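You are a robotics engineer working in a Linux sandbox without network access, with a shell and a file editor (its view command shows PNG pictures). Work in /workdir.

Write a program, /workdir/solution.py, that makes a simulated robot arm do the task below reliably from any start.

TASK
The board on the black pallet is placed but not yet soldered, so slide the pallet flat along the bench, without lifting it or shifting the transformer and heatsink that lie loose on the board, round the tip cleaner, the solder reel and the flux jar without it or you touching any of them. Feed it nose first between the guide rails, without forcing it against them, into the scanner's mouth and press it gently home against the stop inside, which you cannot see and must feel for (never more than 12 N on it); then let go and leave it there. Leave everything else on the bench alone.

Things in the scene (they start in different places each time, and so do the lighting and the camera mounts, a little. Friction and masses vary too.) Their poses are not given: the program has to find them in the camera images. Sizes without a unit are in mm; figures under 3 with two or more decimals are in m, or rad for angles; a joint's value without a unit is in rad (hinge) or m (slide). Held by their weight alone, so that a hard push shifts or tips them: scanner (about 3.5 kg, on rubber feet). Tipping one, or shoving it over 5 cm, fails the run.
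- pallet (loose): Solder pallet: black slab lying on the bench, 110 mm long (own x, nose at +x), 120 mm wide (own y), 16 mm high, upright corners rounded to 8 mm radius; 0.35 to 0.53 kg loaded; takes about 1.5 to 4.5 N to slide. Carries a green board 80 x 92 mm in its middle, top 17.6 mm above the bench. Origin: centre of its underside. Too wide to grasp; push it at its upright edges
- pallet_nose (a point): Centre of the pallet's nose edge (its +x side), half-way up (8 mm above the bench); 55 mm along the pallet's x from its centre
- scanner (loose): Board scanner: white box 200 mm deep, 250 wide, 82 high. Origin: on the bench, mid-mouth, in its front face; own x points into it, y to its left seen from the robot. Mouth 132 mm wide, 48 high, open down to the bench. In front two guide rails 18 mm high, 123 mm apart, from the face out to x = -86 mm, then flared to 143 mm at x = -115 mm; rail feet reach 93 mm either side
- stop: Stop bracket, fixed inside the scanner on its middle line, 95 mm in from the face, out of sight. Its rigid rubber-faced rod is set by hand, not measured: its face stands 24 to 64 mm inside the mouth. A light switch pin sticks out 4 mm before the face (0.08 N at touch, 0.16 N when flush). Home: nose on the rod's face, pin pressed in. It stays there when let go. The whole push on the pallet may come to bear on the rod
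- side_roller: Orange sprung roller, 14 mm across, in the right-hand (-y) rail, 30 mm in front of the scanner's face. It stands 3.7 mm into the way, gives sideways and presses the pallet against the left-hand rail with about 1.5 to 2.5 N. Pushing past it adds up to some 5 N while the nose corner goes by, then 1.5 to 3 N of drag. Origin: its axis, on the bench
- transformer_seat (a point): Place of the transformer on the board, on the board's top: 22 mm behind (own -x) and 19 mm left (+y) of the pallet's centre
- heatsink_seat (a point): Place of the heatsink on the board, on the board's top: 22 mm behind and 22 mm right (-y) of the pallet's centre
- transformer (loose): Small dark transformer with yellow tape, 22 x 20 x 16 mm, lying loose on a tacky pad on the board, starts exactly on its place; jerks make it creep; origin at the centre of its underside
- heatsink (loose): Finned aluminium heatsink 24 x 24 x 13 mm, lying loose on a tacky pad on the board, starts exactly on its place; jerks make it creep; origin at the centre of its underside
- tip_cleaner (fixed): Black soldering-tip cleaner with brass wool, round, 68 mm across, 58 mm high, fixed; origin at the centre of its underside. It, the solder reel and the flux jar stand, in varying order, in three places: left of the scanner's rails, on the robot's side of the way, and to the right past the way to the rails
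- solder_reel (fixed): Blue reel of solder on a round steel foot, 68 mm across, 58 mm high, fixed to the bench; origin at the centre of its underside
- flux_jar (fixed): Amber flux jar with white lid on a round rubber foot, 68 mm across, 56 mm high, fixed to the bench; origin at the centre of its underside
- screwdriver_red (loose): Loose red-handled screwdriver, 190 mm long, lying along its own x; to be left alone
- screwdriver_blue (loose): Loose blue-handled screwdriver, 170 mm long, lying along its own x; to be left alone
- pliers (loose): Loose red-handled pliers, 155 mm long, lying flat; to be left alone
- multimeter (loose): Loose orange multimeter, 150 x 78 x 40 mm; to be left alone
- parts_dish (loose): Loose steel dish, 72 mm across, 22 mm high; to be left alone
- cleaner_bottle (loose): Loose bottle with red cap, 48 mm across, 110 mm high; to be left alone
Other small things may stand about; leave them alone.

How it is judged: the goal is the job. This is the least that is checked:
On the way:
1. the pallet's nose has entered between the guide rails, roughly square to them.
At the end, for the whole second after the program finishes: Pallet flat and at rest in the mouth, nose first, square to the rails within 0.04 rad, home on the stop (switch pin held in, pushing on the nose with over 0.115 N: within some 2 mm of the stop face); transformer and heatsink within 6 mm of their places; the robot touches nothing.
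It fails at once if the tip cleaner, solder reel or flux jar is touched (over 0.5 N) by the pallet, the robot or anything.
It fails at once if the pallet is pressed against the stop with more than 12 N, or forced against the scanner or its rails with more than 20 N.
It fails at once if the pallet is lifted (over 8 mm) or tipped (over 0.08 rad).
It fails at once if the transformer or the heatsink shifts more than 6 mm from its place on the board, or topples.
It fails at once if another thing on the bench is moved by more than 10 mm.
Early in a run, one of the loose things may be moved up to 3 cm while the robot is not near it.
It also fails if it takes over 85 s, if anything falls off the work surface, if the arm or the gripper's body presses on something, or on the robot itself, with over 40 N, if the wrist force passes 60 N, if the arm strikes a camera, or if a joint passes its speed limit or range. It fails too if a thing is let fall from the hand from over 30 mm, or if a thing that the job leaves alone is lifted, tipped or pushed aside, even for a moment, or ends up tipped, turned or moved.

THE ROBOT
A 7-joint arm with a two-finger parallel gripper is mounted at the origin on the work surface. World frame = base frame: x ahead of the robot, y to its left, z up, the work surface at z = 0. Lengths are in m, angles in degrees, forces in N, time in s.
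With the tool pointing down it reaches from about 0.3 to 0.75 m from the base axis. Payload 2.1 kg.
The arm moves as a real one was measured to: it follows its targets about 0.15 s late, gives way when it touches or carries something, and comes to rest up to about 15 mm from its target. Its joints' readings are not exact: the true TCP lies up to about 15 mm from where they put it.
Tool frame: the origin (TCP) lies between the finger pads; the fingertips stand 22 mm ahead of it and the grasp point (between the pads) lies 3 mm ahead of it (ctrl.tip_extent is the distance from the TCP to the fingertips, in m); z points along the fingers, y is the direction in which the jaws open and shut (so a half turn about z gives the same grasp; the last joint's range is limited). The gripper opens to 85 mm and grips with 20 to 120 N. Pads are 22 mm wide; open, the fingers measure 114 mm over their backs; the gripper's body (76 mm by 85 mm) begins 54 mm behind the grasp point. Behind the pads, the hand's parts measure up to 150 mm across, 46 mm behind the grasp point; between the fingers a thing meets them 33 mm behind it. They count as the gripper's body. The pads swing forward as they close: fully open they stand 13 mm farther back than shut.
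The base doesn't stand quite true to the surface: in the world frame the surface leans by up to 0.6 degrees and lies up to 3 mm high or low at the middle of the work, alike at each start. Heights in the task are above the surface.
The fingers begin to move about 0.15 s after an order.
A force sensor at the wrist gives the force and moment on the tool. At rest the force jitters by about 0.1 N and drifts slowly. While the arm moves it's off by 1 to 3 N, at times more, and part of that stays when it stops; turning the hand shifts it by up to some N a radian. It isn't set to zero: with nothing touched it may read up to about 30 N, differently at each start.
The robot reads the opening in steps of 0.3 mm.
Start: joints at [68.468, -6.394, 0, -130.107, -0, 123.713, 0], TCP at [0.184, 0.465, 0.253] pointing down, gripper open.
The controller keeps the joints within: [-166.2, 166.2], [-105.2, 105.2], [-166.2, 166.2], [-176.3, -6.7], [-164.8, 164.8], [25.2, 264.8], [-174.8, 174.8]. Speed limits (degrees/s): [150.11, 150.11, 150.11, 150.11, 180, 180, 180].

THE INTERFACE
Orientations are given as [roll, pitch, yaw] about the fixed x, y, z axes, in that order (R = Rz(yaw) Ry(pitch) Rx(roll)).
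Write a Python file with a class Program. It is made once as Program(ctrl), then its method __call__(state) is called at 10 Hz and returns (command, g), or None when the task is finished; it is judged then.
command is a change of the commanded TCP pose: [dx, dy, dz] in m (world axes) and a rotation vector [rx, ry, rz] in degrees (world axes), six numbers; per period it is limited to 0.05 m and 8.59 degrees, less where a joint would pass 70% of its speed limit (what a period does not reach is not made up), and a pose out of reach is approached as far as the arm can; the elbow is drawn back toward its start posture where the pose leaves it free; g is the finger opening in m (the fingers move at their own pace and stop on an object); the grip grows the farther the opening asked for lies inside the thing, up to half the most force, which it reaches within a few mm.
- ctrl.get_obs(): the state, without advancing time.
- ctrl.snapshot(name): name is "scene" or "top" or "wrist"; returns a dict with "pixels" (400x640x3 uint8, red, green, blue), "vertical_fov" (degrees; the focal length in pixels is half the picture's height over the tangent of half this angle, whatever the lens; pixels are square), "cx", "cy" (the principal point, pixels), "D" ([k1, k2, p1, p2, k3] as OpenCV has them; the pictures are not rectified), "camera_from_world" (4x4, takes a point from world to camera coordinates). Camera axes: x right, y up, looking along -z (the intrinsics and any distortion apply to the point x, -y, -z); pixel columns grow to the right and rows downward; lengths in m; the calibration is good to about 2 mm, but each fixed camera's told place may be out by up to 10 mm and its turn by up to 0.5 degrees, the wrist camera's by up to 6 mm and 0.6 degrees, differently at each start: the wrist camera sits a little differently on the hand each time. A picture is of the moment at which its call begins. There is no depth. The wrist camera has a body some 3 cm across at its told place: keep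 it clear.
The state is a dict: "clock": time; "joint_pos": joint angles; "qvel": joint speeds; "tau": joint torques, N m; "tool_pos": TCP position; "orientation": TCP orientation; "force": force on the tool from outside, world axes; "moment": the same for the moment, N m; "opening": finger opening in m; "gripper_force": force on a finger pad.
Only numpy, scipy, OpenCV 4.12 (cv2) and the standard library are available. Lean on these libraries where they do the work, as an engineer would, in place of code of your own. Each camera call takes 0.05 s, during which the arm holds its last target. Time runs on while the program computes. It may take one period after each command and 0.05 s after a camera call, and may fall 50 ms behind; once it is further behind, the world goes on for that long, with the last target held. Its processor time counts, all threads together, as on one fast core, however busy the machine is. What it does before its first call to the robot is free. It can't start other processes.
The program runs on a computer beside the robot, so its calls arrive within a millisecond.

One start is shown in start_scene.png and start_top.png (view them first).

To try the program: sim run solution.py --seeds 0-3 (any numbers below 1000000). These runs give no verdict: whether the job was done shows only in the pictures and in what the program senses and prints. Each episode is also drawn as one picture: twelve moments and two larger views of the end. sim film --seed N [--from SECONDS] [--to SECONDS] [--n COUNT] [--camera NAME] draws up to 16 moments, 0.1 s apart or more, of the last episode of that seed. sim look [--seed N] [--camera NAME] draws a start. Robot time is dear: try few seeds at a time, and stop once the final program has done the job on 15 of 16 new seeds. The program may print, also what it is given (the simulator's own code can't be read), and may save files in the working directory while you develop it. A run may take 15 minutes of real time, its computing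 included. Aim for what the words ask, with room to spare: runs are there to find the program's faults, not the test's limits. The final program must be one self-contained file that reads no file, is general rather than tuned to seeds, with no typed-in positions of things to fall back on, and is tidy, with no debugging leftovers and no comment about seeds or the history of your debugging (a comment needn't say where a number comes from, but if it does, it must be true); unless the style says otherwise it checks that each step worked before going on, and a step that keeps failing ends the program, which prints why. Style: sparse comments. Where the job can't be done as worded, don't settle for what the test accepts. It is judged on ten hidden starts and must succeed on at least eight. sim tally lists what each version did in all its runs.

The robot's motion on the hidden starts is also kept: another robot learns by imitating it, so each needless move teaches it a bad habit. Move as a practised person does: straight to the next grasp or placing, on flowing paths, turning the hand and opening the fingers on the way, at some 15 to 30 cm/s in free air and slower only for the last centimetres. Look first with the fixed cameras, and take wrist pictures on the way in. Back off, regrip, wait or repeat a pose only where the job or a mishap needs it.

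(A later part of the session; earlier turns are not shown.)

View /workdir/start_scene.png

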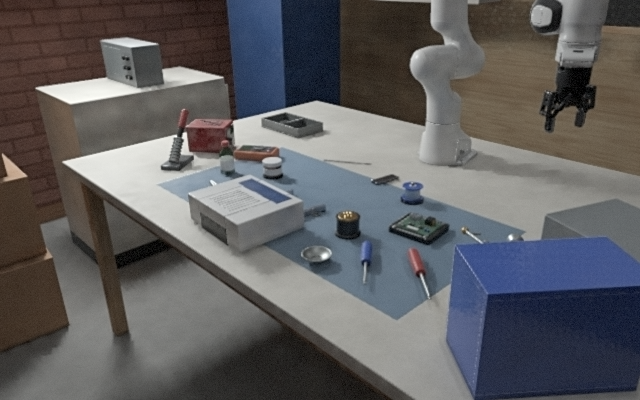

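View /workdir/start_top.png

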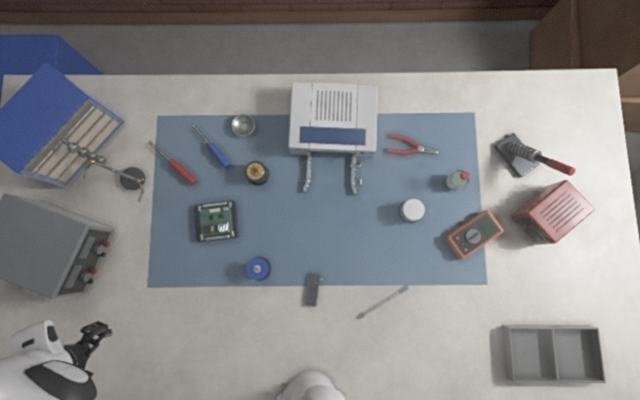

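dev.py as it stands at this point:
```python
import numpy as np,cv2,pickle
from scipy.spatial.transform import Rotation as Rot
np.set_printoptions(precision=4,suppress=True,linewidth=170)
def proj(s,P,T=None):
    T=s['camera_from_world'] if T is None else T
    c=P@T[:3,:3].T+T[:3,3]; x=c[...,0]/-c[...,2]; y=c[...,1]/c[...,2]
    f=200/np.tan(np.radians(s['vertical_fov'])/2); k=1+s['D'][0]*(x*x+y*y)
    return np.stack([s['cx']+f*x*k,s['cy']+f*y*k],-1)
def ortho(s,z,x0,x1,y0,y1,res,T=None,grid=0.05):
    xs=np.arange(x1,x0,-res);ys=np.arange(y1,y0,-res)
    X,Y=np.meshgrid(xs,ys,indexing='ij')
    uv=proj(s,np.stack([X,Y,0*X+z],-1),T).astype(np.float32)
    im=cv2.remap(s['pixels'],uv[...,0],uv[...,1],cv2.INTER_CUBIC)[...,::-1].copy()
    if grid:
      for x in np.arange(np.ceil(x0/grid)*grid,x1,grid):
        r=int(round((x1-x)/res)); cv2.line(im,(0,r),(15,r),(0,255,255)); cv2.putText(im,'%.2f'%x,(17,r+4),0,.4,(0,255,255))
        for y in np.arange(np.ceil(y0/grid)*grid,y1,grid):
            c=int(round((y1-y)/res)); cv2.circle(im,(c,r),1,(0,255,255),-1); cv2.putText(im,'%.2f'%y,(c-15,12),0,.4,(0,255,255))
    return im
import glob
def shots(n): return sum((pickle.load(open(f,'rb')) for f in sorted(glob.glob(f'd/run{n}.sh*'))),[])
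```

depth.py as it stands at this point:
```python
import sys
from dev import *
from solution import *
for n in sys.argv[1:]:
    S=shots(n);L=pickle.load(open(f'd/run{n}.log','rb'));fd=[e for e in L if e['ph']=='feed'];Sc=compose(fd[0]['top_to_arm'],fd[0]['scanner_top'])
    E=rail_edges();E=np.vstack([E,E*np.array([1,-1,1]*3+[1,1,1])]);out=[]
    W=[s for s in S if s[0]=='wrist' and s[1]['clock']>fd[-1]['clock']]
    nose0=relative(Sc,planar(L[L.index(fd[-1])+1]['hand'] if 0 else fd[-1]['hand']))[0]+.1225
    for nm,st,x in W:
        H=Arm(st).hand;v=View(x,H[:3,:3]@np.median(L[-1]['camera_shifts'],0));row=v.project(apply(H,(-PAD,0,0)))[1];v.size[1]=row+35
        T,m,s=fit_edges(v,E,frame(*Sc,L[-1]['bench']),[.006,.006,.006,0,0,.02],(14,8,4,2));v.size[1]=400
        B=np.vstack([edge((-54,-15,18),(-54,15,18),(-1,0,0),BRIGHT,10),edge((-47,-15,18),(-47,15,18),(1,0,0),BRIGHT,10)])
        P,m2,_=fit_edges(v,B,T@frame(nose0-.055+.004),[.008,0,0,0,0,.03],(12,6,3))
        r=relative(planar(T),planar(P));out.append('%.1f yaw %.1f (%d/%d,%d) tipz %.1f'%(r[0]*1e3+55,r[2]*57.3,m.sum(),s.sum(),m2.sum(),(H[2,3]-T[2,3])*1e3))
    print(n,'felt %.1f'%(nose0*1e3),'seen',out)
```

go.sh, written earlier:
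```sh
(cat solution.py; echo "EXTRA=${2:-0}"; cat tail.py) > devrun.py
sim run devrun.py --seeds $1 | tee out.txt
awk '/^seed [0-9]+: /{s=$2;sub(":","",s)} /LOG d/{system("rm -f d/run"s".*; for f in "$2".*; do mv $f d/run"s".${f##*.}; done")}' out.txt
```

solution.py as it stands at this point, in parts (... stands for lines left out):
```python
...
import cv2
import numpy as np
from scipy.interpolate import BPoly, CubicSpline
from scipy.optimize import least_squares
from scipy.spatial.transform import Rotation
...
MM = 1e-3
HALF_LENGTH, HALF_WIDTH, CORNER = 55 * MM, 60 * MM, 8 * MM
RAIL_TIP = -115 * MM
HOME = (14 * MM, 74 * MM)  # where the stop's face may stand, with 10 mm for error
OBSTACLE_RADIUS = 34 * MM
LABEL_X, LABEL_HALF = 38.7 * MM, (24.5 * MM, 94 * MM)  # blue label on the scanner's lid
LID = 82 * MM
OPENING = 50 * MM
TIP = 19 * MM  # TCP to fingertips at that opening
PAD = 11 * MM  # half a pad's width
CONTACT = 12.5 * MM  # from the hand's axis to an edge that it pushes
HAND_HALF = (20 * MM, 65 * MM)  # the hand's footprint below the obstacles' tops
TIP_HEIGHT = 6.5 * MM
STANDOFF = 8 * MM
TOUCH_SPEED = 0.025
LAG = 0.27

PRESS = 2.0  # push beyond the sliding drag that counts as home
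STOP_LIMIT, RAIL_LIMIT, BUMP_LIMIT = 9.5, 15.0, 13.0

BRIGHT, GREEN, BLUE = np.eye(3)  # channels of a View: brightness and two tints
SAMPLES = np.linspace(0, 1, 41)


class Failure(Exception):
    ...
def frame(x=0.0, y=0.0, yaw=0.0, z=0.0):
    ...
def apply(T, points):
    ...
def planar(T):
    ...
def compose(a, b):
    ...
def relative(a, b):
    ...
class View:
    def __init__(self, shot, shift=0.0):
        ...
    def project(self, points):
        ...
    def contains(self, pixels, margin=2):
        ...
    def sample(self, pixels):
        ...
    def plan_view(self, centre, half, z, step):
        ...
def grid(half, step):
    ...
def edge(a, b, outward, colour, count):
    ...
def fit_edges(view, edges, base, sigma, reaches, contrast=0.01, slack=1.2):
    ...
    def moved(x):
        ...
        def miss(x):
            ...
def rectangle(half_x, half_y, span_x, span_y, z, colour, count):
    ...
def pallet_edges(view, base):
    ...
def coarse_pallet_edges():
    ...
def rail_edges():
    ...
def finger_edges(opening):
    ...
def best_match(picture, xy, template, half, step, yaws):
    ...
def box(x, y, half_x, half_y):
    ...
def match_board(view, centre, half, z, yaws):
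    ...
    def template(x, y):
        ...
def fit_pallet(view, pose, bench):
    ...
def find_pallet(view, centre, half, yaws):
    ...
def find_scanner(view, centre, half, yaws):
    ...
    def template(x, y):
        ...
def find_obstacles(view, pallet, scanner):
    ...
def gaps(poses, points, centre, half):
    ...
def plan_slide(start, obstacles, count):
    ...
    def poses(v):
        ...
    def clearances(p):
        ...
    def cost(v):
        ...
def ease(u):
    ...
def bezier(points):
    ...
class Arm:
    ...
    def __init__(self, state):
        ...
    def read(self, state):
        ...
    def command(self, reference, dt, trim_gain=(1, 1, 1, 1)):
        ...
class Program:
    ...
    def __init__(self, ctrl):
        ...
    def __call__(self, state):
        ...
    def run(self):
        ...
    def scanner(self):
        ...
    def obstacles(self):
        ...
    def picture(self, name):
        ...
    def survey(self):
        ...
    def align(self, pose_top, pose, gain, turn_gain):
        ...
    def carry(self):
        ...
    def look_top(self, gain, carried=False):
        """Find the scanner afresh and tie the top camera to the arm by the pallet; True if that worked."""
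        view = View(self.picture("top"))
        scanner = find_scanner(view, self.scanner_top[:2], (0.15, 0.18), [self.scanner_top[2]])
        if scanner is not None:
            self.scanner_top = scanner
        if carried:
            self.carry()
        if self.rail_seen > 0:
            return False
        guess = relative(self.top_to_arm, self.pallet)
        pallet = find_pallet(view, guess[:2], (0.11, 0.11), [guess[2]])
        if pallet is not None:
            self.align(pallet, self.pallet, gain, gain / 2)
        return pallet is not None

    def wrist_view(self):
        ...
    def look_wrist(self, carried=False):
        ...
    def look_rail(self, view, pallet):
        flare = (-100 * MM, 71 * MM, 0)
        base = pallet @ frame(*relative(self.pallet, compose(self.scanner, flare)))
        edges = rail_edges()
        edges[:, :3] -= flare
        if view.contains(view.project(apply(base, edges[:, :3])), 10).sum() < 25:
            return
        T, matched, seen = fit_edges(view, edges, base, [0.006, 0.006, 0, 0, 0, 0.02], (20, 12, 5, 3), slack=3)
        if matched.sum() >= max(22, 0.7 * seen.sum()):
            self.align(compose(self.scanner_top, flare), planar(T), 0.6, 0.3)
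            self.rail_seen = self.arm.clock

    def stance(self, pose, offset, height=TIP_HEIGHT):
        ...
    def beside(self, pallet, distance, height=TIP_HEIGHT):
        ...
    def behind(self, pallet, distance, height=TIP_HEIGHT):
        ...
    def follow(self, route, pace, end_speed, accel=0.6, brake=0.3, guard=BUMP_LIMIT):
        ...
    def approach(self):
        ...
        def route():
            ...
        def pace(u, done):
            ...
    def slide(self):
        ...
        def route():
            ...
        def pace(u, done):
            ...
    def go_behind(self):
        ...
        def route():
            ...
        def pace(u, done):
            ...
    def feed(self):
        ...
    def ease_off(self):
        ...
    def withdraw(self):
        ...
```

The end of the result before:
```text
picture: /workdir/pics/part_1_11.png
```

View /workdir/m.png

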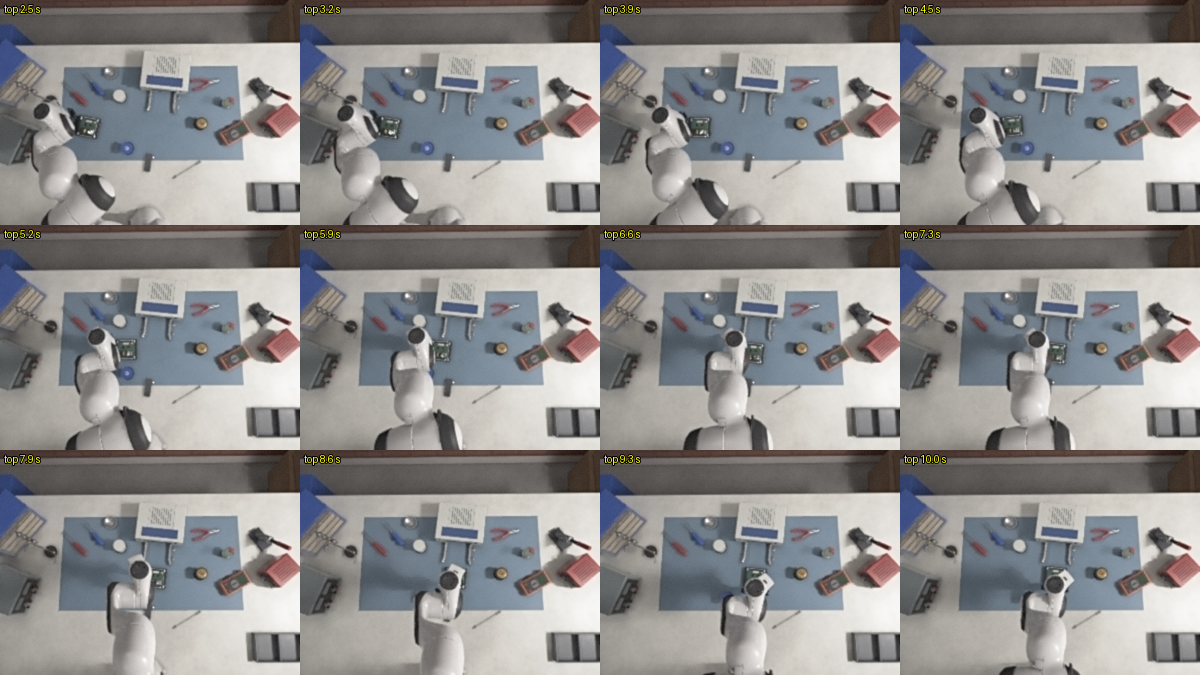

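```bash
cd /workdir; python3 - <<'E'
from dev import *
from solution import *
for n in range(2,14):
    L=pickle.load(open(f'd/run{n}.log','rb'));sl=[e for e in L if e['ph']=='slide'];fd=[e for e in L if e['ph']=='feed']
    a=L[0]['pallet'];A=sl[0]['pallet'];fl=(-.1,.071,0);b=compose(fd[0]['scanner_top'],fl);B=compose(fd[0]['top_to_arm'],b)
    d,D=b-a,B-A
    print(n,'baseline rot %.2f scale %.3f'%(np.degrees(np.arctan2(D[1],D[0])-np.arctan2(d[1],d[0])),np.hypot(*D[:2])/np.hypot(*d[:2])),'pallet yaw diff %.2f rail yaw diff %.2f'%(np.degrees(A[2]-a[2]),np.degrees(B[2]-b[2])),'offset',((A-a)*1e3)[:2].round(1),((B-b)*1e3)[:2].round(1))
E
```

```text
2 baseline rot -1.02 scale 0.994 pallet yaw diff 0.48 rail yaw diff 2.13 offset [ 2.1 -8.7] [-4.1 -8.6]
3 baseline rot -1.19 scale 0.995 pallet yaw diff 1.12 rail yaw diff 2.17 offset [9.  1.2] [1.4 0.4]
4 baseline rot -0.40 scale 1.009 pallet yaw diff 1.86 rail yaw diff 2.84 offset [12.6 -5.9] [11.5 -9.3]
5 baseline rot -0.41 scale 1.003 pallet yaw diff 0.67 rail yaw diff 1.25 offset [ 6.8 -3.5] [ 5.2 -5. ]
6 baseline rot -0.70 scale 0.996 pallet yaw diff 0.86 rail yaw diff 0.33 offset [12.9 -4.3] [ 8.5 -4.2]
7 baseline rot -1.32 scale 0.998 pallet yaw diff 0.82 rail yaw diff 2.23 offset [13.  -2.1] [ 5.9 -3.5]
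8 baseline rot -1.01 scale 0.995 pallet yaw diff 1.04 rail yaw diff 2.30 offset [ 8.9 -0.2] [ 3.7 -0.1]
9 baseline rot -0.89 scale 1.000 pallet yaw diff 1.17 rail yaw diff 1.36 offset [  0.6 -10.7] [ -4.8 -12.1]
10 baseline rot -0.80 scale 1.001 pallet yaw diff 1.96 rail yaw diff 2.06 offset [12.8 -7.6] [ 8.4 -9.7]
11 baseline rot -0.89 scale 1.001 pallet yaw diff 1.03 rail yaw diff 1.80 offset [20.5 -4.9] [15.9 -6.4]
12 baseline rot -0.65 scale 0.998 pallet yaw diff 1.06 rail yaw diff 1.41 offset [  8.9 -12.9] [  6.  -13.3]
13 baseline rot -0.84 scale 0.991 pallet yaw diff 0.49 rail yaw diff 1.72 offset [ -0.8 -14.9] [ -6.6 -13.7]
```

```bash
cd /workdir; python3 - <<'E'
s=open('solution.py').read()
def rep(a,b):
    global s
    assert s.count(a)==1,(s.count(a),a)
    s=s.replace(a,b)
rep("self.align(pallet, self.pallet, gain, gain / 2)","self.align(pallet, self.pallet, gain, 0)")
rep("planar(T), 0.6, 0.3)","planar(T), 0.6, 0.4)")
open('solution.py','w').write(s)
E
rm d/run1?.sh*; bash go.sh 14-17 0 | grep -v -e LOG -e drawn -e printed; python3 summ.py 14 15 16 17; python3 depth.py 14 15 16 17
sed 's/= 9.5, 15.0, 13.0/= 9.5, 3.0, 13.0/' solution.py > jamtest.py; sim run jamtest.py --seeds 7; cat solution.py
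```

```text
seed 14: ran (18.59 s, 0.19 s of it while the program computed)
  peaks (forces smoothed over 0.04 s; joint_speed as a share of its limit): {'wrist_N': 7.15, 'joint_speed': 0.34}
    The pallet is home on the stop, 29 mm inside the mouth.
seed 15: ran (18.67 s, 0.17 s of it while the program computed)
  peaks (forces smoothed over 0.04 s; joint_speed as a share of its limit): {'wrist_N': 6.22, 'joint_speed': 0.36}
    The pallet is home on the stop, 39 mm inside the mouth.
seed 16: ran (18.12 s, 0.33 s of it while the program computed)
  peaks (forces smoothed over 0.04 s; joint_speed as a share of its limit): {'wrist_N': 7.7, 'joint_speed': 0.39}
    The pallet is home on the stop, 25 mm inside the mouth.
seed 17: ran (18.22 s, 0.17 s of it while the program computed)
  peaks (forces smoothed over 0.04 s; joint_speed as a share of its limit): {'wrist_N': 8.1, 'joint_speed': 0.35}
    The pallet is home on the stop, 26 mm inside the mouth.
4 run
14: T17.1 cpu0.18 dtmax0.15 cam [-5.6 -2.7 -1.1] map [  3.1 -16.    0.6] moved S [21. -5.  0.] P [-5. -0.  0.]
   slide z 4.3..8.1 slip 1.5..1.6 depth 73.5..73.6 yaw 90.0..90.1 clear pal 36 hand 25 rail 17 looks 25 34 rail 12 end [-189.2   -0.4   -0. ] step 0
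   feed z 6.1..8.4 push flare 2.2 roller 3.3 drag 3.3 peak 5.6 Fy -1.6..0.4 Fz -0.4..4.2 end [-93.1  -1.2  -0. ] nose 29.4
15: T17.3 cpu0.16 dtmax0.15 cam [-2.   4.2 -4. ] map [ 4.  -6.3  0.9] moved S [20. 16.  0.] P [-7. -1.  1.]
   slide z 3.0..7.5 slip 0.6..0.8 depth 73.0..73.1 yaw 90.1..90.2 clear pal 49 hand 31 rail 27 looks 21 28 rail 10 end [-194.    -1.5    0.9] step -0
   feed z 5.7..7.4 push flare 2.8 roller 3.3 drag 2.7 peak 5.3 Fy -2.4..0.1 Fz -0.5..2.8 end [-83.1  -2.   -0.1] nose 39.4
16: T16.6 cpu0.19 dtmax0.15 cam [-6.1 -0.3 -3.5] map [12.5  2.   1. ] moved S [ -7. -17.   0.] P [-4. -1.  1.]
   slide z 4.1..7.0 slip 1.2..1.3 depth 73.1..73.2 yaw 90.1..90.2 clear pal 44 hand 35 rail 19 looks 24 32 rail 12 end [-191.9    0.1   -0. ] step 0
   feed z 6.0..8.6 push flare 2.6 roller 4.3 drag 3.9 peak 6.2 Fy -2.0..1.0 Fz -0.3..4.8 end [-97.6  -1.7  -0.1] nose 24.9
17: T16.8 cpu0.17 dtmax0.15 cam [ 0.8 -0.3 -4.5] map [ 16.9 -11.4   1.2] moved S [17.  1. -0.] P [10. -1.  1.]
   slide z 3.9..7.1 slip 2.7..2.7 depth 72.6..72.7 yaw 90.2..90.3 clear pal 40 hand 27 rail 20 looks 24 33 rail 12 end [-191.6   -0.4   -0.4] step -0
   feed z 5.9..8.4 push flare 2.7 roller 4.4 drag 4.0 peak 6.5 Fy -2.3..0.5 Fz -0.6..4.4 end [-96.7  -1.8  -0.1] nose 25.8
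14 felt 29.4 seen ['31.3 yaw 0.2 (30/32,20) tipz 69.6']
15 felt 39.4 seen ['41.5 yaw 0.3 (39/41,20) tipz 70.1']
16 felt 24.9 seen ['26.8 yaw -0.0 (25/25,20) tipz 69.2']
17 felt 25.8 seen ['27.8 yaw 0.0 (22/22,20) tipz 69.4']
seed 7: ran (20.76 s, 0.06 s of it while the program computed)
  peaks (forces smoothed over 0.04 s; joint_speed as a share of its limit): {'wrist_N': 4.59, 'joint_speed': 0.36}
  printed:
    Stopped: the pallet keeps jamming with its nose at -84 mm from the scanner's face.
seed 7 drawn, picture: /workdir/pics/film_32_7.png
1 run
"""Slide the solder pallet sideways to the scanner's axis, then feed it home with both fingertips."""
import cv2
import numpy as np
from scipy.interpolate import BPoly, CubicSpline
from scipy.optimize import least_squares
from scipy.spatial.transform import Rotation

cv2.setNumThreads(1)
MM = 1e-3

HALF_LENGTH, HALF_WIDTH, CORNER = 55 * MM, 60 * MM, 8 * MM
RAIL_TIP = -115 * MM
HOME = (14 * MM, 74 * MM)  # where the stop's face may stand, with 10 mm for error
OBSTACLE_RADIUS = 34 * MM
LABEL_X, LABEL_HALF = 38.7 * MM, (24.5 * MM, 94 * MM)  # blue label on the scanner's lid
LID = 82 * MM

OPENING = 50 * MM
TIP = 19 * MM  # TCP to fingertips at that opening
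PAD = 11 * MM  # half a pad's width
CONTACT = 12.5 * MM  # from the hand's axis to an edge that it pushes
HAND_HALF = (20 * MM, 65 * MM)  # the hand's footprint below the obstacles' tops
TIP_HEIGHT = 6.5 * MM
STANDOFF = 8 * MM
TOUCH_SPEED = 0.025
LAG = 0.27

PRESS = 2.0  # push beyond the sliding drag that counts as home
STOP_LIMIT, RAIL_LIMIT, BUMP_LIMIT = 9.5, 15.0, 13.0

BRIGHT, GREEN, BLUE = np.eye(3)  # channels of a View: brightness and two tints
SAMPLES = np.linspace(0, 1, 41)


class Failure(Exception):
    pass


def frame(x=0.0, y=0.0, yaw=0.0, z=0.0):
    c, s = np.cos(yaw), np.sin(yaw)
    return np.array([[c, -s, 0, x], [s, c, 0, y], [0, 0, 1, z], [0, 0, 0, 1.0]])


def apply(T, points):
    return np.asarray(points) @ T[:3, :3].T + T[:3, 3]


def planar(T):
    return np.array([T[0, 3], T[1, 3], np.arctan2(T[1, 0], T[0, 0])])


def compose(a, b):
    return planar(frame(*a) @ frame(*b))


def relative(a, b):
    return planar(np.linalg.inv(frame(*a)) @ frame(*b))


class View:
    def __init__(self, shot, shift=0.0):
        r, g, b = cv2.split(cv2.GaussianBlur(shot["pixels"].astype(np.float32), (0, 0), 0.7))
        grey = (r + g + b) / 3 + 10
        self.channels = cv2.merge([grey / grey.mean(), (g - (r + b) / 2) / grey, (b - r) / grey])
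        T = np.linalg.inv(shot["camera_from_world"])
        self.rotation, self.position = T[:3, :3], T[:3, 3] + shift
        self.size = np.array(grey.shape[::-1])
        self.focal = self.size[1] / 2 / np.tan(np.radians(shot["vertical_fov"]) / 2)
        self.centre = np.array([shot["cx"], shot["cy"]])
        self.lens = shot["D"]

    def project(self, points):
        c = (points - self.position) @ self.rotation
        x, y = np.clip(c[..., 0] / -c[..., 2], -1.5, 1.5), np.clip(c[..., 1] / c[..., 2], -1.5, 1.5)
        k1, k2, p1, p2, k3 = self.lens
        r2 = x * x + y * y
        k = 1 + r2 * (k1 + r2 * (k2 + r2 * k3))
        u = x * k + 2 * p1 * x * y + p2 * (r2 + 2 * x * x)
        v = y * k + 2 * p2 * x * y + p1 * (r2 + 2 * y * y)
        return self.centre + self.focal * np.stack([u, v], -1)

    def contains(self, pixels, margin=2):
        return np.all((pixels > margin) & (pixels < self.size - 1 - margin), -1)

    def sample(self, pixels):
        return cv2.remap(self.channels, pixels.astype(np.float32), None, cv2.INTER_LINEAR,
                         borderMode=cv2.BORDER_REPLICATE)

    def plan_view(self, centre, half, z, step):
        """Rectify the level plane z; returns the picture, its cells' x and y, and which are seen."""
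        xy = centre + grid(half, step)
        pixels = self.project(np.dstack([xy, np.full(xy.shape[:2], z)]))
        return self.sample(pixels), xy, self.contains(pixels)


def grid(half, step):
    nx, ny = (int(h / step) for h in half)
    return np.dstack(np.mgrid[-nx:nx + 1, -ny:ny + 1]) * step


def edge(a, b, outward, colour, count):
    """Rows of point, direction, outward side and the colour that is stronger inside; a, b in mm."""
    a, b = np.array(a) * MM, np.array(b) * MM
    rest = np.r_[(b - a) / np.linalg.norm(b - a), outward, colour]
    return np.c_[np.linspace(a, b, count), np.tile(rest, (count, 1))]


def fit_edges(view, edges, base, sigma, reaches, contrast=0.01, slack=1.2):
    """Move the frame `base` until its edges meet the picture's.

    sigma is the prior spread of its shift and turn (0: fixed), reaches the search lengths in pixels.
    Returns the frame and, for each edge point, whether it was matched and whether it was in view.
    """
    sigma = np.array(sigma, float)
    free = sigma > 0
    points, along, outward, colour = np.split(edges, 4, axis=1)

    def moved(x):
        d = np.zeros(6)
        d[free] = x * sigma[free]
        T = np.eye(4)
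        T[:3, :3], T[:3, 3] = cv2.Rodrigues(d[3:])[0], d[:3]
        return base @ T

    x = np.zeros(free.sum())
    rows = np.arange(len(edges))
    for reach in reaches:
        T = moved(x)
        at, ahead, out = (view.project(apply(T, points + d * MM)) for d in (0, along, outward))
        normal = (ahead - at)[:, ::-1] * [1, -1]
        normal *= np.sign(np.sum(normal * (out - at), 1))[:, None]
        normal /= np.linalg.norm(normal, axis=1)[:, None] + 1e-9
        steps = np.arange(-reach - 2, reach + 3)
        profile = np.einsum("nkc,nc->nk", view.sample(at[:, None] + steps[:, None] * normal[:, None]), colour)
        drop = (profile[:, :-2] - profile[:, 2:]) / 2
        best = drop[:, 1:-1].argmax(1) + 1
        before, peak, after = (drop[rows, best + k] for k in (-1, 0, 1))
        offset = steps[best + 1] + np.clip((before - after) / (2 * (before + after - 2 * peak) - 1e-6), -1, 1)
        target = at + offset[:, None] * normal
        seen = view.contains(at, 4)
        found = seen & view.contains(target) & (peak > contrast)

        def miss(x):
            return np.sum((view.project(apply(moved(x), points)) - target) * normal, 1)

        if found.sum() < 6:
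            return T, found & False, seen
        x = least_squares(lambda x: np.r_[miss(x)[found], 0.5 * x], x, loss="cauchy",
                          f_scale=max(slack / 2, reach / 5), max_nfev=8, xtol=1e-3, ftol=1e-3).x
    return moved(x), found & (np.abs(miss(x)) < slack), seen


def rectangle(half_x, half_y, span_x, span_y, z, colour, count):
    """Edges of a level rectangle in the order +x, -x, +y, -y; z is one height for each."""
    return np.vstack(
        [edge((s * half_x, -span_y, h), (s * half_x, span_y, h), (s, 0, 0), colour, count)
         for s, h in zip((1, -1), z[:2])]
        + [edge((-span_x, s * half_y, h), (span_x, s * half_y, h), (0, s, 0), colour, count)
           for s, h in zip((1, -1), z[2:])])


def pallet_edges(view, base):
    x, y, _ = apply(np.linalg.inv(base), view.position)
    # Where an upright side faces the camera, the outline is its lower edge.
    z = [0 if out else 16 for out in (x > HALF_LENGTH, x < -HALF_LENGTH, y > HALF_WIDTH, y < -HALF_WIDTH)]
    outline = rectangle(55, 60, 44, 50, z, -BLUE / 2 - BRIGHT / 4, 14)
    board = rectangle(40, 46, 27, 36, [17.6] * 4, GREEN + BRIGHT / 4, 14)
    # The loose parts hide the board's rear edge.
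    return np.vstack([outline, board[board[:, 6] >= 0]])


def coarse_pallet_edges():
    """What stays sharp from afar: the two bright bars, and the dark rim beside the board."""
    parts = []
    for s in (1, -1):
        parts += [edge((s * 54.5, -28, 18), (s * 54.5, 28, 18), (s, 0, 0), BRIGHT, 10),
                  edge((s * 46.5, -28, 18), (s * 46.5, 28, 18), (-s, 0, 0), BRIGHT, 10),
                  edge((-27, s * 46, 17.6), (27, s * 46, 17.6), (0, s, 0), BRIGHT, 10),
                  edge((-44, s * 60, 12), (44, s * 60, 12), (0, s, 0), -BRIGHT, 10)]
    return np.vstack(parts)


def rail_edges():
    """Outline of the left rail's top face."""
    corners = np.array([(-8, 61.5), (-86, 61.5), (-115, 71.5), (-111.8, 80.9), (-84.3, 71.4), (-8, 71.4)])
    parts = []
    for a, b in zip(corners, corners[1:]):
        length = np.linalg.norm(b - a)
        d = (b - a) / length
        a, b = a + 2 * d, b - 2 * d
        parts.append(edge((*a, 18), (*b, 18), (-d[1], d[0], 0), BRIGHT / 4 - BLUE / 2, int(5 + length / 6)))
    return np.vstack(parts)


def finger_edges(opening):
    parts = []
    for s in (1, -1):
        y = s * (opening / 2 / MM + 0.4)
        parts += [edge((-9, y, 0), (8, y, 0), (0, -s, 0), -BRIGHT, 10),
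                  edge((-11, y + 0.6 * s, 0), (-11, y + 1.8 * s, 0), (-1, 0, 0), -BRIGHT, 5)]
    return np.vstack(parts)


def best_match(picture, xy, template, half, step, yaws):
    """Score and planar pose of the best place for the weights template(x, y)."""
    cells = grid((half, half), step)
    best = (-np.inf, None)
    for yaw in yaws:
        x, y = np.moveaxis(cells @ frame(yaw=yaw)[:2, :2], -1, 0)
        score = cv2.filter2D(picture.astype(np.float32), -1, template(x, y), borderType=cv2.BORDER_CONSTANT)
        k = np.unravel_index(score.argmax(), score.shape)
        if score[k] > best[0]:
            best = (score[k], np.r_[xy[k], yaw])
    return best


def box(x, y, half_x, half_y):
    return (np.abs(x) < half_x) & (np.abs(y) < half_y)


def match_board(view, centre, half, z, yaws):
    step = 3 * MM
    picture, xy, seen = view.plan_view(centre, half, z + 17.6 * MM, step)
    green = picture @ GREEN
    green = (np.clip((green - np.median(green)) / 0.1, 0, 1) - 0.4) * seen

    def template(x, y):
        board = box(x, y, 40 * MM, 46 * MM)
        seats = box(x + 22 * MM, y - 19 * MM, 11 * MM, 10 * MM) | box(x + 22 * MM, y + 22 * MM, 12 * MM, 12 * MM)
        rim = box(x, y, HALF_LENGTH, HALF_WIDTH) & ~board
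        return (board - 2.0 * seats - 0.5 * rim) / board.sum()

    return best_match(green, xy, template, 80 * MM, step, yaws)


def fit_pallet(view, pose, bench):
    """The pallet's frame in a close view, or None."""
    base = frame(*pose, bench)
    T, matched, seen = fit_edges(view, pallet_edges(view, base), base,
                                 [0.005, 0.005, 0.008, 0.012, 0.012, 0.04], (10, 4, 2))
    nose, rear, _, _, board_nose, board_left, _ = matched.reshape(7, -1).sum(1) > 3
    return T if (nose or board_nose) and rear and board_left and matched.sum() >= 0.75 * seen.sum() else None


def find_pallet(view, centre, half, yaws):
    score, pose = match_board(view, centre, half, 0.0, yaws)
    T, matched, _ = fit_edges(view, coarse_pallet_edges(), frame(*pose), [0.005, 0.005, 0, 0, 0, 0.1], (2, 2, 1))
    return planar(T) if score > 0.1 and matched.mean() > 0.6 else None


def find_scanner(view, centre, half, yaws):
    step = 5 * MM
    picture, xy, _ = view.plan_view(centre, half, LID, step)
    blue = np.clip(picture @ BLUE / 0.25, 0, 1)

    def template(x, y):
        label = box(x, y, *LABEL_HALF)
        lid = box(x, y, LABEL_HALF[0] + 12 * MM, LABEL_HALF[1] + 25 * MM) & ~label
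        return label / label.sum() - lid / lid.sum()

    score, pose = best_match(blue, xy, template, 125 * MM, step, yaws)
    hx, hy = np.array(LABEL_HALF) / MM
    edges = rectangle(hx, hy, hx - 7, hy - 7, [LID / MM] * 4, BLUE - BRIGHT, 20)
    T, matched, _ = fit_edges(view, edges, frame(*pose), [0.005, 0.005, 0, 0, 0, 0.1], (4, 2, 2))
    return compose(planar(T), (-LABEL_X, 0, 0)) if score > 0.4 and matched.mean() > 0.7 else None


def find_obstacles(view, pallet, scanner):
    """Centres of the three round things that stand about the way."""
    step = 2.5 * MM
    mouth = compose(scanner, (RAIL_TIP, 0, 0))
    picture, xy, _ = view.plan_view(mouth[:2], (0.32, 0.42), 35 * MM, step)
    picture[..., 0] = np.log(picture[..., 0])
    gx, gy = (cv2.Sobel(picture, -1, dx, 1 - dx) / 8 for dx in (0, 1))
    xx, yy, cross = (gx * gx).sum(2), (gy * gy).sum(2), (gx * gy).sum(2)
    norm = xx + yy + 0.035 ** 2
    x, y = np.moveaxis(grid((0.045, 0.045), step), -1, 0)
    ring = np.exp(-0.5 * ((np.hypot(x, y) - 32 * MM) / (2.5 * MM)) ** 2)
    ring, angle = ring / ring.sum(), 2 * np.arctan2(y, x)
    score = (cv2.filter2D((xx - yy) / norm, -1, ring * np.cos(angle))
             + cv2.filter2D(2 * cross / norm, -1, ring * np.sin(angle)))
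    score[((xy - scanner[:2]) @ frame(*scanner)[:2, 0]) > 30 * MM] = 0
    score[np.linalg.norm(xy - pallet[:2], axis=2) < HALF_WIDTH + OBSTACLE_RADIUS] = 0
    found = []
< truncated lines 320-439 >
...    self.job = self.run()

    def __call__(self, state):
        self.arm = self.arm or Arm(state)
        self.arm.read(state)
        self.dt = 0.1
        try:
            return next(self.job, None)
        except Failure as reason:
            print(f"Stopped: {reason}.")
            return None

    def run(self):
        yield from self.survey()
        yield from self.approach()
        yield from self.slide()
        yield from self.go_behind()
        for _ in range(3):
            nose = yield from self.feed()
            if nose > HOME[0]:
                break
            yield from self.ease_off()
        yield from self.withdraw()
        if nose <= HOME[0]:
            raise Failure(f"the pallet keeps jamming with its nose at {nose / MM:.0f} mm from the scanner's face")
        if nose > HOME[1]:
            raise Failure("no stop was felt where it should be")
        print(f"The pallet is home on the stop, {nose / MM:.0f} mm inside the mouth.")

    @property
    def scanner(self):
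        return compose(self.top_to_arm, self.scanner_top)

    @property
    def obstacles(self):
        """In the scanner's frame."""
        return (self.obstacles_top - self.scanner_top[:2]) @ frame(*self.scanner_top)[:2, :2]

    def picture(self, name):
        self.arm.read(self.ctrl.get_obs())
        self.dt += 0.05
        return self.ctrl.snapshot(name)

    def survey(self):
        reach, yaws = np.array([0.55, 0.0]), np.radians(np.arange(-24, 25, 8))
        for _ in range(3):
            view = View(self.picture("top"))
            self.scanner_top = find_scanner(view, reach, (0.35, 0.5), yaws)
            self.pallet = find_pallet(view, reach, (0.3, 0.55), yaws)
            if self.scanner_top is not None and self.pallet is not None:
                self.obstacles_top = find_obstacles(view, self.pallet, self.scanner_top)
                if self.obstacles_top is not None:
                    break
            yield np.zeros(6), OPENING
        else:
            raise Failure("the top camera does not show the scanner, the pallet and the three obstacles")
        turned = match_board(view, self.pallet[:2], (0.09, 0.09), 0, self.pallet[2] + np.arange(4) * np.pi / 2)[1]
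        if abs(turned[2] - self.pallet[2]) > 1:
            raise Failure("the pallet's nose does not point the scanner's way")

    def align(self, pose_top, pose, gain, turn_gain):
        """Draw the map from top camera to arm toward a pose known in both."""
        mapped = compose(self.top_to_arm, pose_top)
        mapped += (pose - mapped) * [gain, gain, turn_gain]
        self.top_to_arm = planar(frame(*mapped) @ np.linalg.inv(frame(*pose_top)))

    def carry(self):
        """Take the pallet's estimate along with the fingers that push its left edge."""
        hand = planar(self.arm.hand)
        if relative(hand, self.pallet)[0] > -HALF_WIDTH - CONTACT:
            self.pallet = compose(hand, (-HALF_WIDTH - CONTACT, *self.in_hand[1:]))

    def look_top(self, gain, carried=False):
        """Find the scanner afresh and tie the top camera to the arm by the pallet; True if that worked."""
        view = View(self.picture("top"))
        scanner = find_scanner(view, self.scanner_top[:2], (0.15, 0.18), [self.scanner_top[2]])
        if scanner is not None:
            self.scanner_top = scanner
        if carried:
            self.carry()
        if self.rail_seen > 0:
            return False
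        guess = relative(self.top_to_arm, self.pallet)
        pallet = find_pallet(view, guess[:2], (0.11, 0.11), [guess[2]])
        if pallet is not None:
            self.align(pallet, self.pallet, gain, 0)
        return pallet is not None

    def wrist_view(self):
        """A wrist picture, with the camera's place on the hand corrected by where it sees the fingertips."""
        view = View(self.picture("wrist"))
        hand = self.arm.hand
        if len(self.camera_shifts) < 5 and abs(self.arm.opening - OPENING) < 0.5 * MM:
            T, matched, _ = fit_edges(view, finger_edges(self.arm.opening), hand, [0.006] * 3 + [0] * 3,
                                      (18, 18, 5, 3), 0.03)
            shift = (hand[:3, 3] - T[:3, 3]) @ hand[:3, :3]
            if matched.mean() > 0.9 and np.abs(shift).max() < 12 * MM:
                self.camera_shifts.append(shift)
        if not self.camera_shifts:
            return None
        view.position = view.position + hand[:3, :3] @ np.median(self.camera_shifts, 0)
        return view

    def look_wrist(self, carried=False):
        """Measure the pallet, the bench's height under it and, if in view, the left rail; True if that worked."""
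        view = self.wrist_view()
        if view is None:
            return False
        hand = self.arm.hand
        tip_row = view.project(apply(hand, (-PAD, 0, 0)))[1]
        view.size[1] = tip_row
        if carried:
            self.carry()
        T = fit_pallet(view, self.pallet, self.bench) if self.pallet_seen > 0 else None
        if T is None:
            guess = match_board(view, self.pallet[:2], (0.12, 0.12), self.bench, [self.pallet[2]])[1]
            T = fit_pallet(view, guess, self.bench)
        if T is None:
            return False
        self.pallet, self.pallet_seen = planar(T), self.arm.clock
        self.bench += 0.7 * (T[2, 3] - self.bench)
        self.in_hand = relative(planar(hand), self.pallet)
        view.size[1] = tip_row + 45
        self.look_rail(view, T)
        return True

    def look_rail(self, view, pallet):
        flare = (-100 * MM, 71 * MM, 0)
        base = pallet @ frame(*relative(self.pallet, compose(self.scanner, flare)))
        edges = rail_edges()
        edges[:, :3] -= flare
        if view.contains(view.project(apply(base, edges[:, :3])), 10).sum() < 25:
            return
        T, matched, seen = fit_edges(view, edges, base, [0.006, 0.006, 0, 0, 0, 0.02], (20, 12, 5, 3), slack=3)
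        if matched.sum() >= max(22, 0.7 * seen.sum()):
            self.align(compose(self.scanner_top, flare), planar(T), 0.6, 0.4)
            self.rail_seen = self.arm.clock

    def stance(self, pose, offset, height=TIP_HEIGHT):
        x, y, yaw = compose(pose, offset)
        return np.array([x, y, self.bench + height, yaw])

    def beside(self, pallet, distance, height=TIP_HEIGHT):
        return self.stance(pallet, (0, HALF_WIDTH + CONTACT + distance, np.pi / 2), height)

    def behind(self, pallet, distance, height=TIP_HEIGHT):
        return self.stance(pallet, (-HALF_LENGTH - CONTACT - distance, self.sidestep, 0), height)

    def follow(self, route, pace, end_speed, accel=0.6, brake=0.3, guard=BUMP_LIMIT):
        """Travel along the references route(), asked for afresh after every call of pace(share done, metres done).

        pace takes the period's picture and returns the speed allowed.
        """
        u = done = 0.0
        idle = self.arm.force
        while u < 1:
            if np.linalg.norm(self.arm.force - idle) > guard:
                raise Failure("the hand or the pallet ran into something")
            allowed = pace(u, done)
            points = route()
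            length = np.r_[0, np.cumsum(np.linalg.norm(np.diff(points, axis=0) * [1, 1, 1, 0.12], axis=1))]
            done = np.interp(u, SAMPLES, length)
            self.speed = min(allowed, self.speed + accel * self.dt, end_speed + (length[-1] - done) / (brake + self.dt))
            done += self.speed * self.dt
            u = np.interp(done, length, SAMPLES)
            yield self.arm.command(np.array([np.interp(u, SAMPLES, column) for column in points.T]), self.dt)

    def approach(self):
        start = self.arm.reference
        aim = self.pallet.copy()
        locked = tied = False
        deadline = self.arm.clock + 8

        def route():
            above = self.beside(aim, 40 * MM, 0.11)
            points = bezier([start, (start + above) / 2, above, self.beside(aim, 28 * MM), self.beside(aim, STANDOFF)])
            points[:, 3] = start[3] + (above[3] - start[3]) * ease(SAMPLES / 0.7)
            return points

        def pace(u, done):
            nonlocal locked, tied
            if self.arm.clock > deadline:
                raise Failure("the cameras do not show the pallet from close by")
            if locked and not tied and u > 0.5:
                locked = tied = self.look_top(1.0)
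            elif u > 0.05:
                locked = self.look_wrist()
            aim[:] += 0.6 * (self.pallet - aim)
            return 0.27 if u < 0.65 or locked and tied else 0.0

        yield from self.follow(route, pace, TOUCH_SPEED)

    def slide(self):
        """Push the pallet by its left edge until it lies on the scanner's axis."""
        start = self.arm.reference
        scanner = self.scanner
        path = plan_slide(relative(scanner, self.pallet), self.obstacles, len(SAMPLES))
        offset = np.array([0, HALF_WIDTH + CONTACT, np.pi / 2])
        ticks = 0

        def route():
            return np.vstack([start] + [self.stance(compose(scanner, pose), offset) for pose in path[1:]])

        def pace(u, done):
            nonlocal ticks, scanner, path
            ticks += 1
            if ticks % 3 == 0 and u < 0.9:
                self.look_top(0.5, carried=True)
            elif self.look_wrist(carried=True) and done > STANDOFF + 20 * MM:
                held = relative(self.pallet, planar(self.arm.hand))
                offset[0] += 0.3 * (held[0] - offset[0])
                if abs(held[0]) > 20 * MM or abs(held[1] - offset[1]) > 10 * MM:
                    raise Failure("the pallet slipped off the fingers")
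            if self.arm.clock - self.pallet_seen > 1.5:
                raise Failure("the wrist camera lost the pallet")

            # Small corrections are eased in; a scanner that has been moved calls for a new path.
            k = np.searchsorted(SAMPLES, u, "right")
            change = compose(self.scanner, path[-1]) - compose(scanner, path[-1])
            if np.hypot(*change[:2]) > 6 * MM and k < len(SAMPLES) - 8:
                path = np.array([relative(self.scanner, compose(scanner, pose)) for pose in path])
                scanner = self.scanner
                path[k:] = plan_slide(path[k], self.obstacles, len(SAMPLES) - k)
            else:
                most = np.array([1.5 * MM, 1.5 * MM, 0.006])
                goal = compose(scanner, path[-1]) + np.clip(change, -most, most)
                scanner = planar(frame(*goal) @ np.linalg.inv(frame(*path[-1])))
            return TOUCH_SPEED if done < STANDOFF + 4 * MM else 0.11

        yield from self.follow(route, pace, 0.012, accel=0.15, brake=0.4)
        for _ in range(15):
            self.look_wrist(carried=True)
            if relative(self.scanner, self.pallet)[1] < 5 * MM:
                break
            yield self.arm.command(self.stance(compose(self.scanner, path[-1]), offset), self.dt)
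        _, aside, skew = relative(self.scanner, self.pallet)
        if abs(aside) > 9 * MM or abs(skew) > 0.1:
            raise Failure("the pallet did not come to lie square in front of the rails")

    def go_behind(self):
        """Swing over the pallet's rear corner to its rear edge."""
        self.arm.trim[:2] = 0
        self.speed = 0.0
        start, pallet = self.arm.reference, self.pallet
        lying = relative(self.scanner, pallet)
        room = gaps(lying[None], self.obstacles, (-HALF_LENGTH - CONTACT - 15 * MM, 0), HAND_HALF)[0] - OBSTACLE_RADIUS
        self.sidestep = -np.sign(self.obstacles[room.argmin(), 1]) * np.clip(25 * MM - room.min(), 0, 10 * MM)

        def route():
            points = bezier([start, self.beside(pallet, 28 * MM, 10 * MM), self.beside(pallet, 12 * MM, 0.115),
                             self.behind(self.pallet, 12 * MM, 0.115), self.behind(self.pallet, 22 * MM),
                             self.behind(self.pallet, STANDOFF)])
            points[:, 3] = start[3] + (points[-1, 3] - start[3]) * ease((SAMPLES - 0.16) / 0.66)
            return points

        def pace(u, done):
            if 0.03 < u < 0.33:
                self.look_wrist()
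            return 0.16

        yield from self.follow(route, pace, TOUCH_SPEED)

    def feed(self):
        """Push the pallet along the rails until it is held up; returns how far its nose is inside the mouth."""
        arm, scanner = self.arm, self.scanner
        axis = frame(*scanner)[:3, 0]
        first = relative(scanner, self.pallet)
        x, give = first[0] - STANDOFF, 0.0
        idle, noses, drags = [], [], []
        while True:
            hand = relative(scanner, planar(arm.hand))
            nose = hand[0] + CONTACT + 2 * HALF_LENGTH
            if nose < first[0] + HALF_LENGTH - 2 * MM or not idle:
                idle.append(arm.force)
            push = (np.median(idle[-4:], 0) - arm.force) @ axis
            noses.append(nose)
            stalled = len(noses) > 2 and nose - noses[-3] < 0.8 * MM
            if nose > -5 * MM and not stalled:
                drags.append(push)
            if nose > HOME[0] and stalled and push > min(np.median(drags[-12:] or [push]) + PRESS, STOP_LIMIT):
                return nose
            if push > RAIL_LIMIT or nose > HOME[1] or x + HALF_LENGTH - nose > 30 * MM:
                return nose

            # Slow for the flare, the roller and the stop, and as the push nears its limit.
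            wanted = np.interp(nose + self.speed * LAG, np.array([-82, -70, -55, -45, -8, 12]) * MM,
                               [0.035, 0.06, 0.06, 0.04, 0.04, 0.012])
            wanted = min(wanted, 0.005 + 0.004 * (RAIL_LIMIT - push), self.speed + 0.1 * self.dt)
            self.speed = wanted if x > first[0] + 3 * MM else min(wanted, TOUCH_SPEED)
            x += self.speed * self.dt

            # Steer on to the axis first; between the rails, go where they lead.
            steer = nose < RAIL_TIP + 20 * MM
            if not steer:
                give = np.clip(give + self.dt * (hand[1] - self.sidestep - give), -8 * MM, 8 * MM)
            fade = 1 - ease((x - first[0]) / (35 * MM))
            pose = compose(scanner, (x, first[1] * fade + give, first[2] * fade))
            yield arm.command(self.behind(pose, 0), self.dt, (0, steer, 1, steer))

    def ease_off(self):
        """Take the fingers off a jammed pallet, ready to push again."""
        self.pallet = compose(planar(self.arm.hand), (HALF_LENGTH + CONTACT, -self.sidestep, 0))
        self.speed = 0.0
        for _ in range(8):
            yield self.arm.command(self.behind(self.pallet, STANDOFF), self.dt)

    def withdraw(self):
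        here = planar(self.arm.hand)
        points = bezier([self.stance(here, (0, 0, 0)), self.stance(here, (-25 * MM, 0, 0), 10 * MM),
                         self.stance(here, (-45 * MM, 0, 0), 0.07)])
        self.speed = 0.0
        yield from self.follow(lambda: points, lambda u, done: 0.15, 0.03, accel=0.4, brake=0.1, guard=np.inf)
        for _ in range(3):
            yield self.arm.command(self.arm.reference, self.dt)
```

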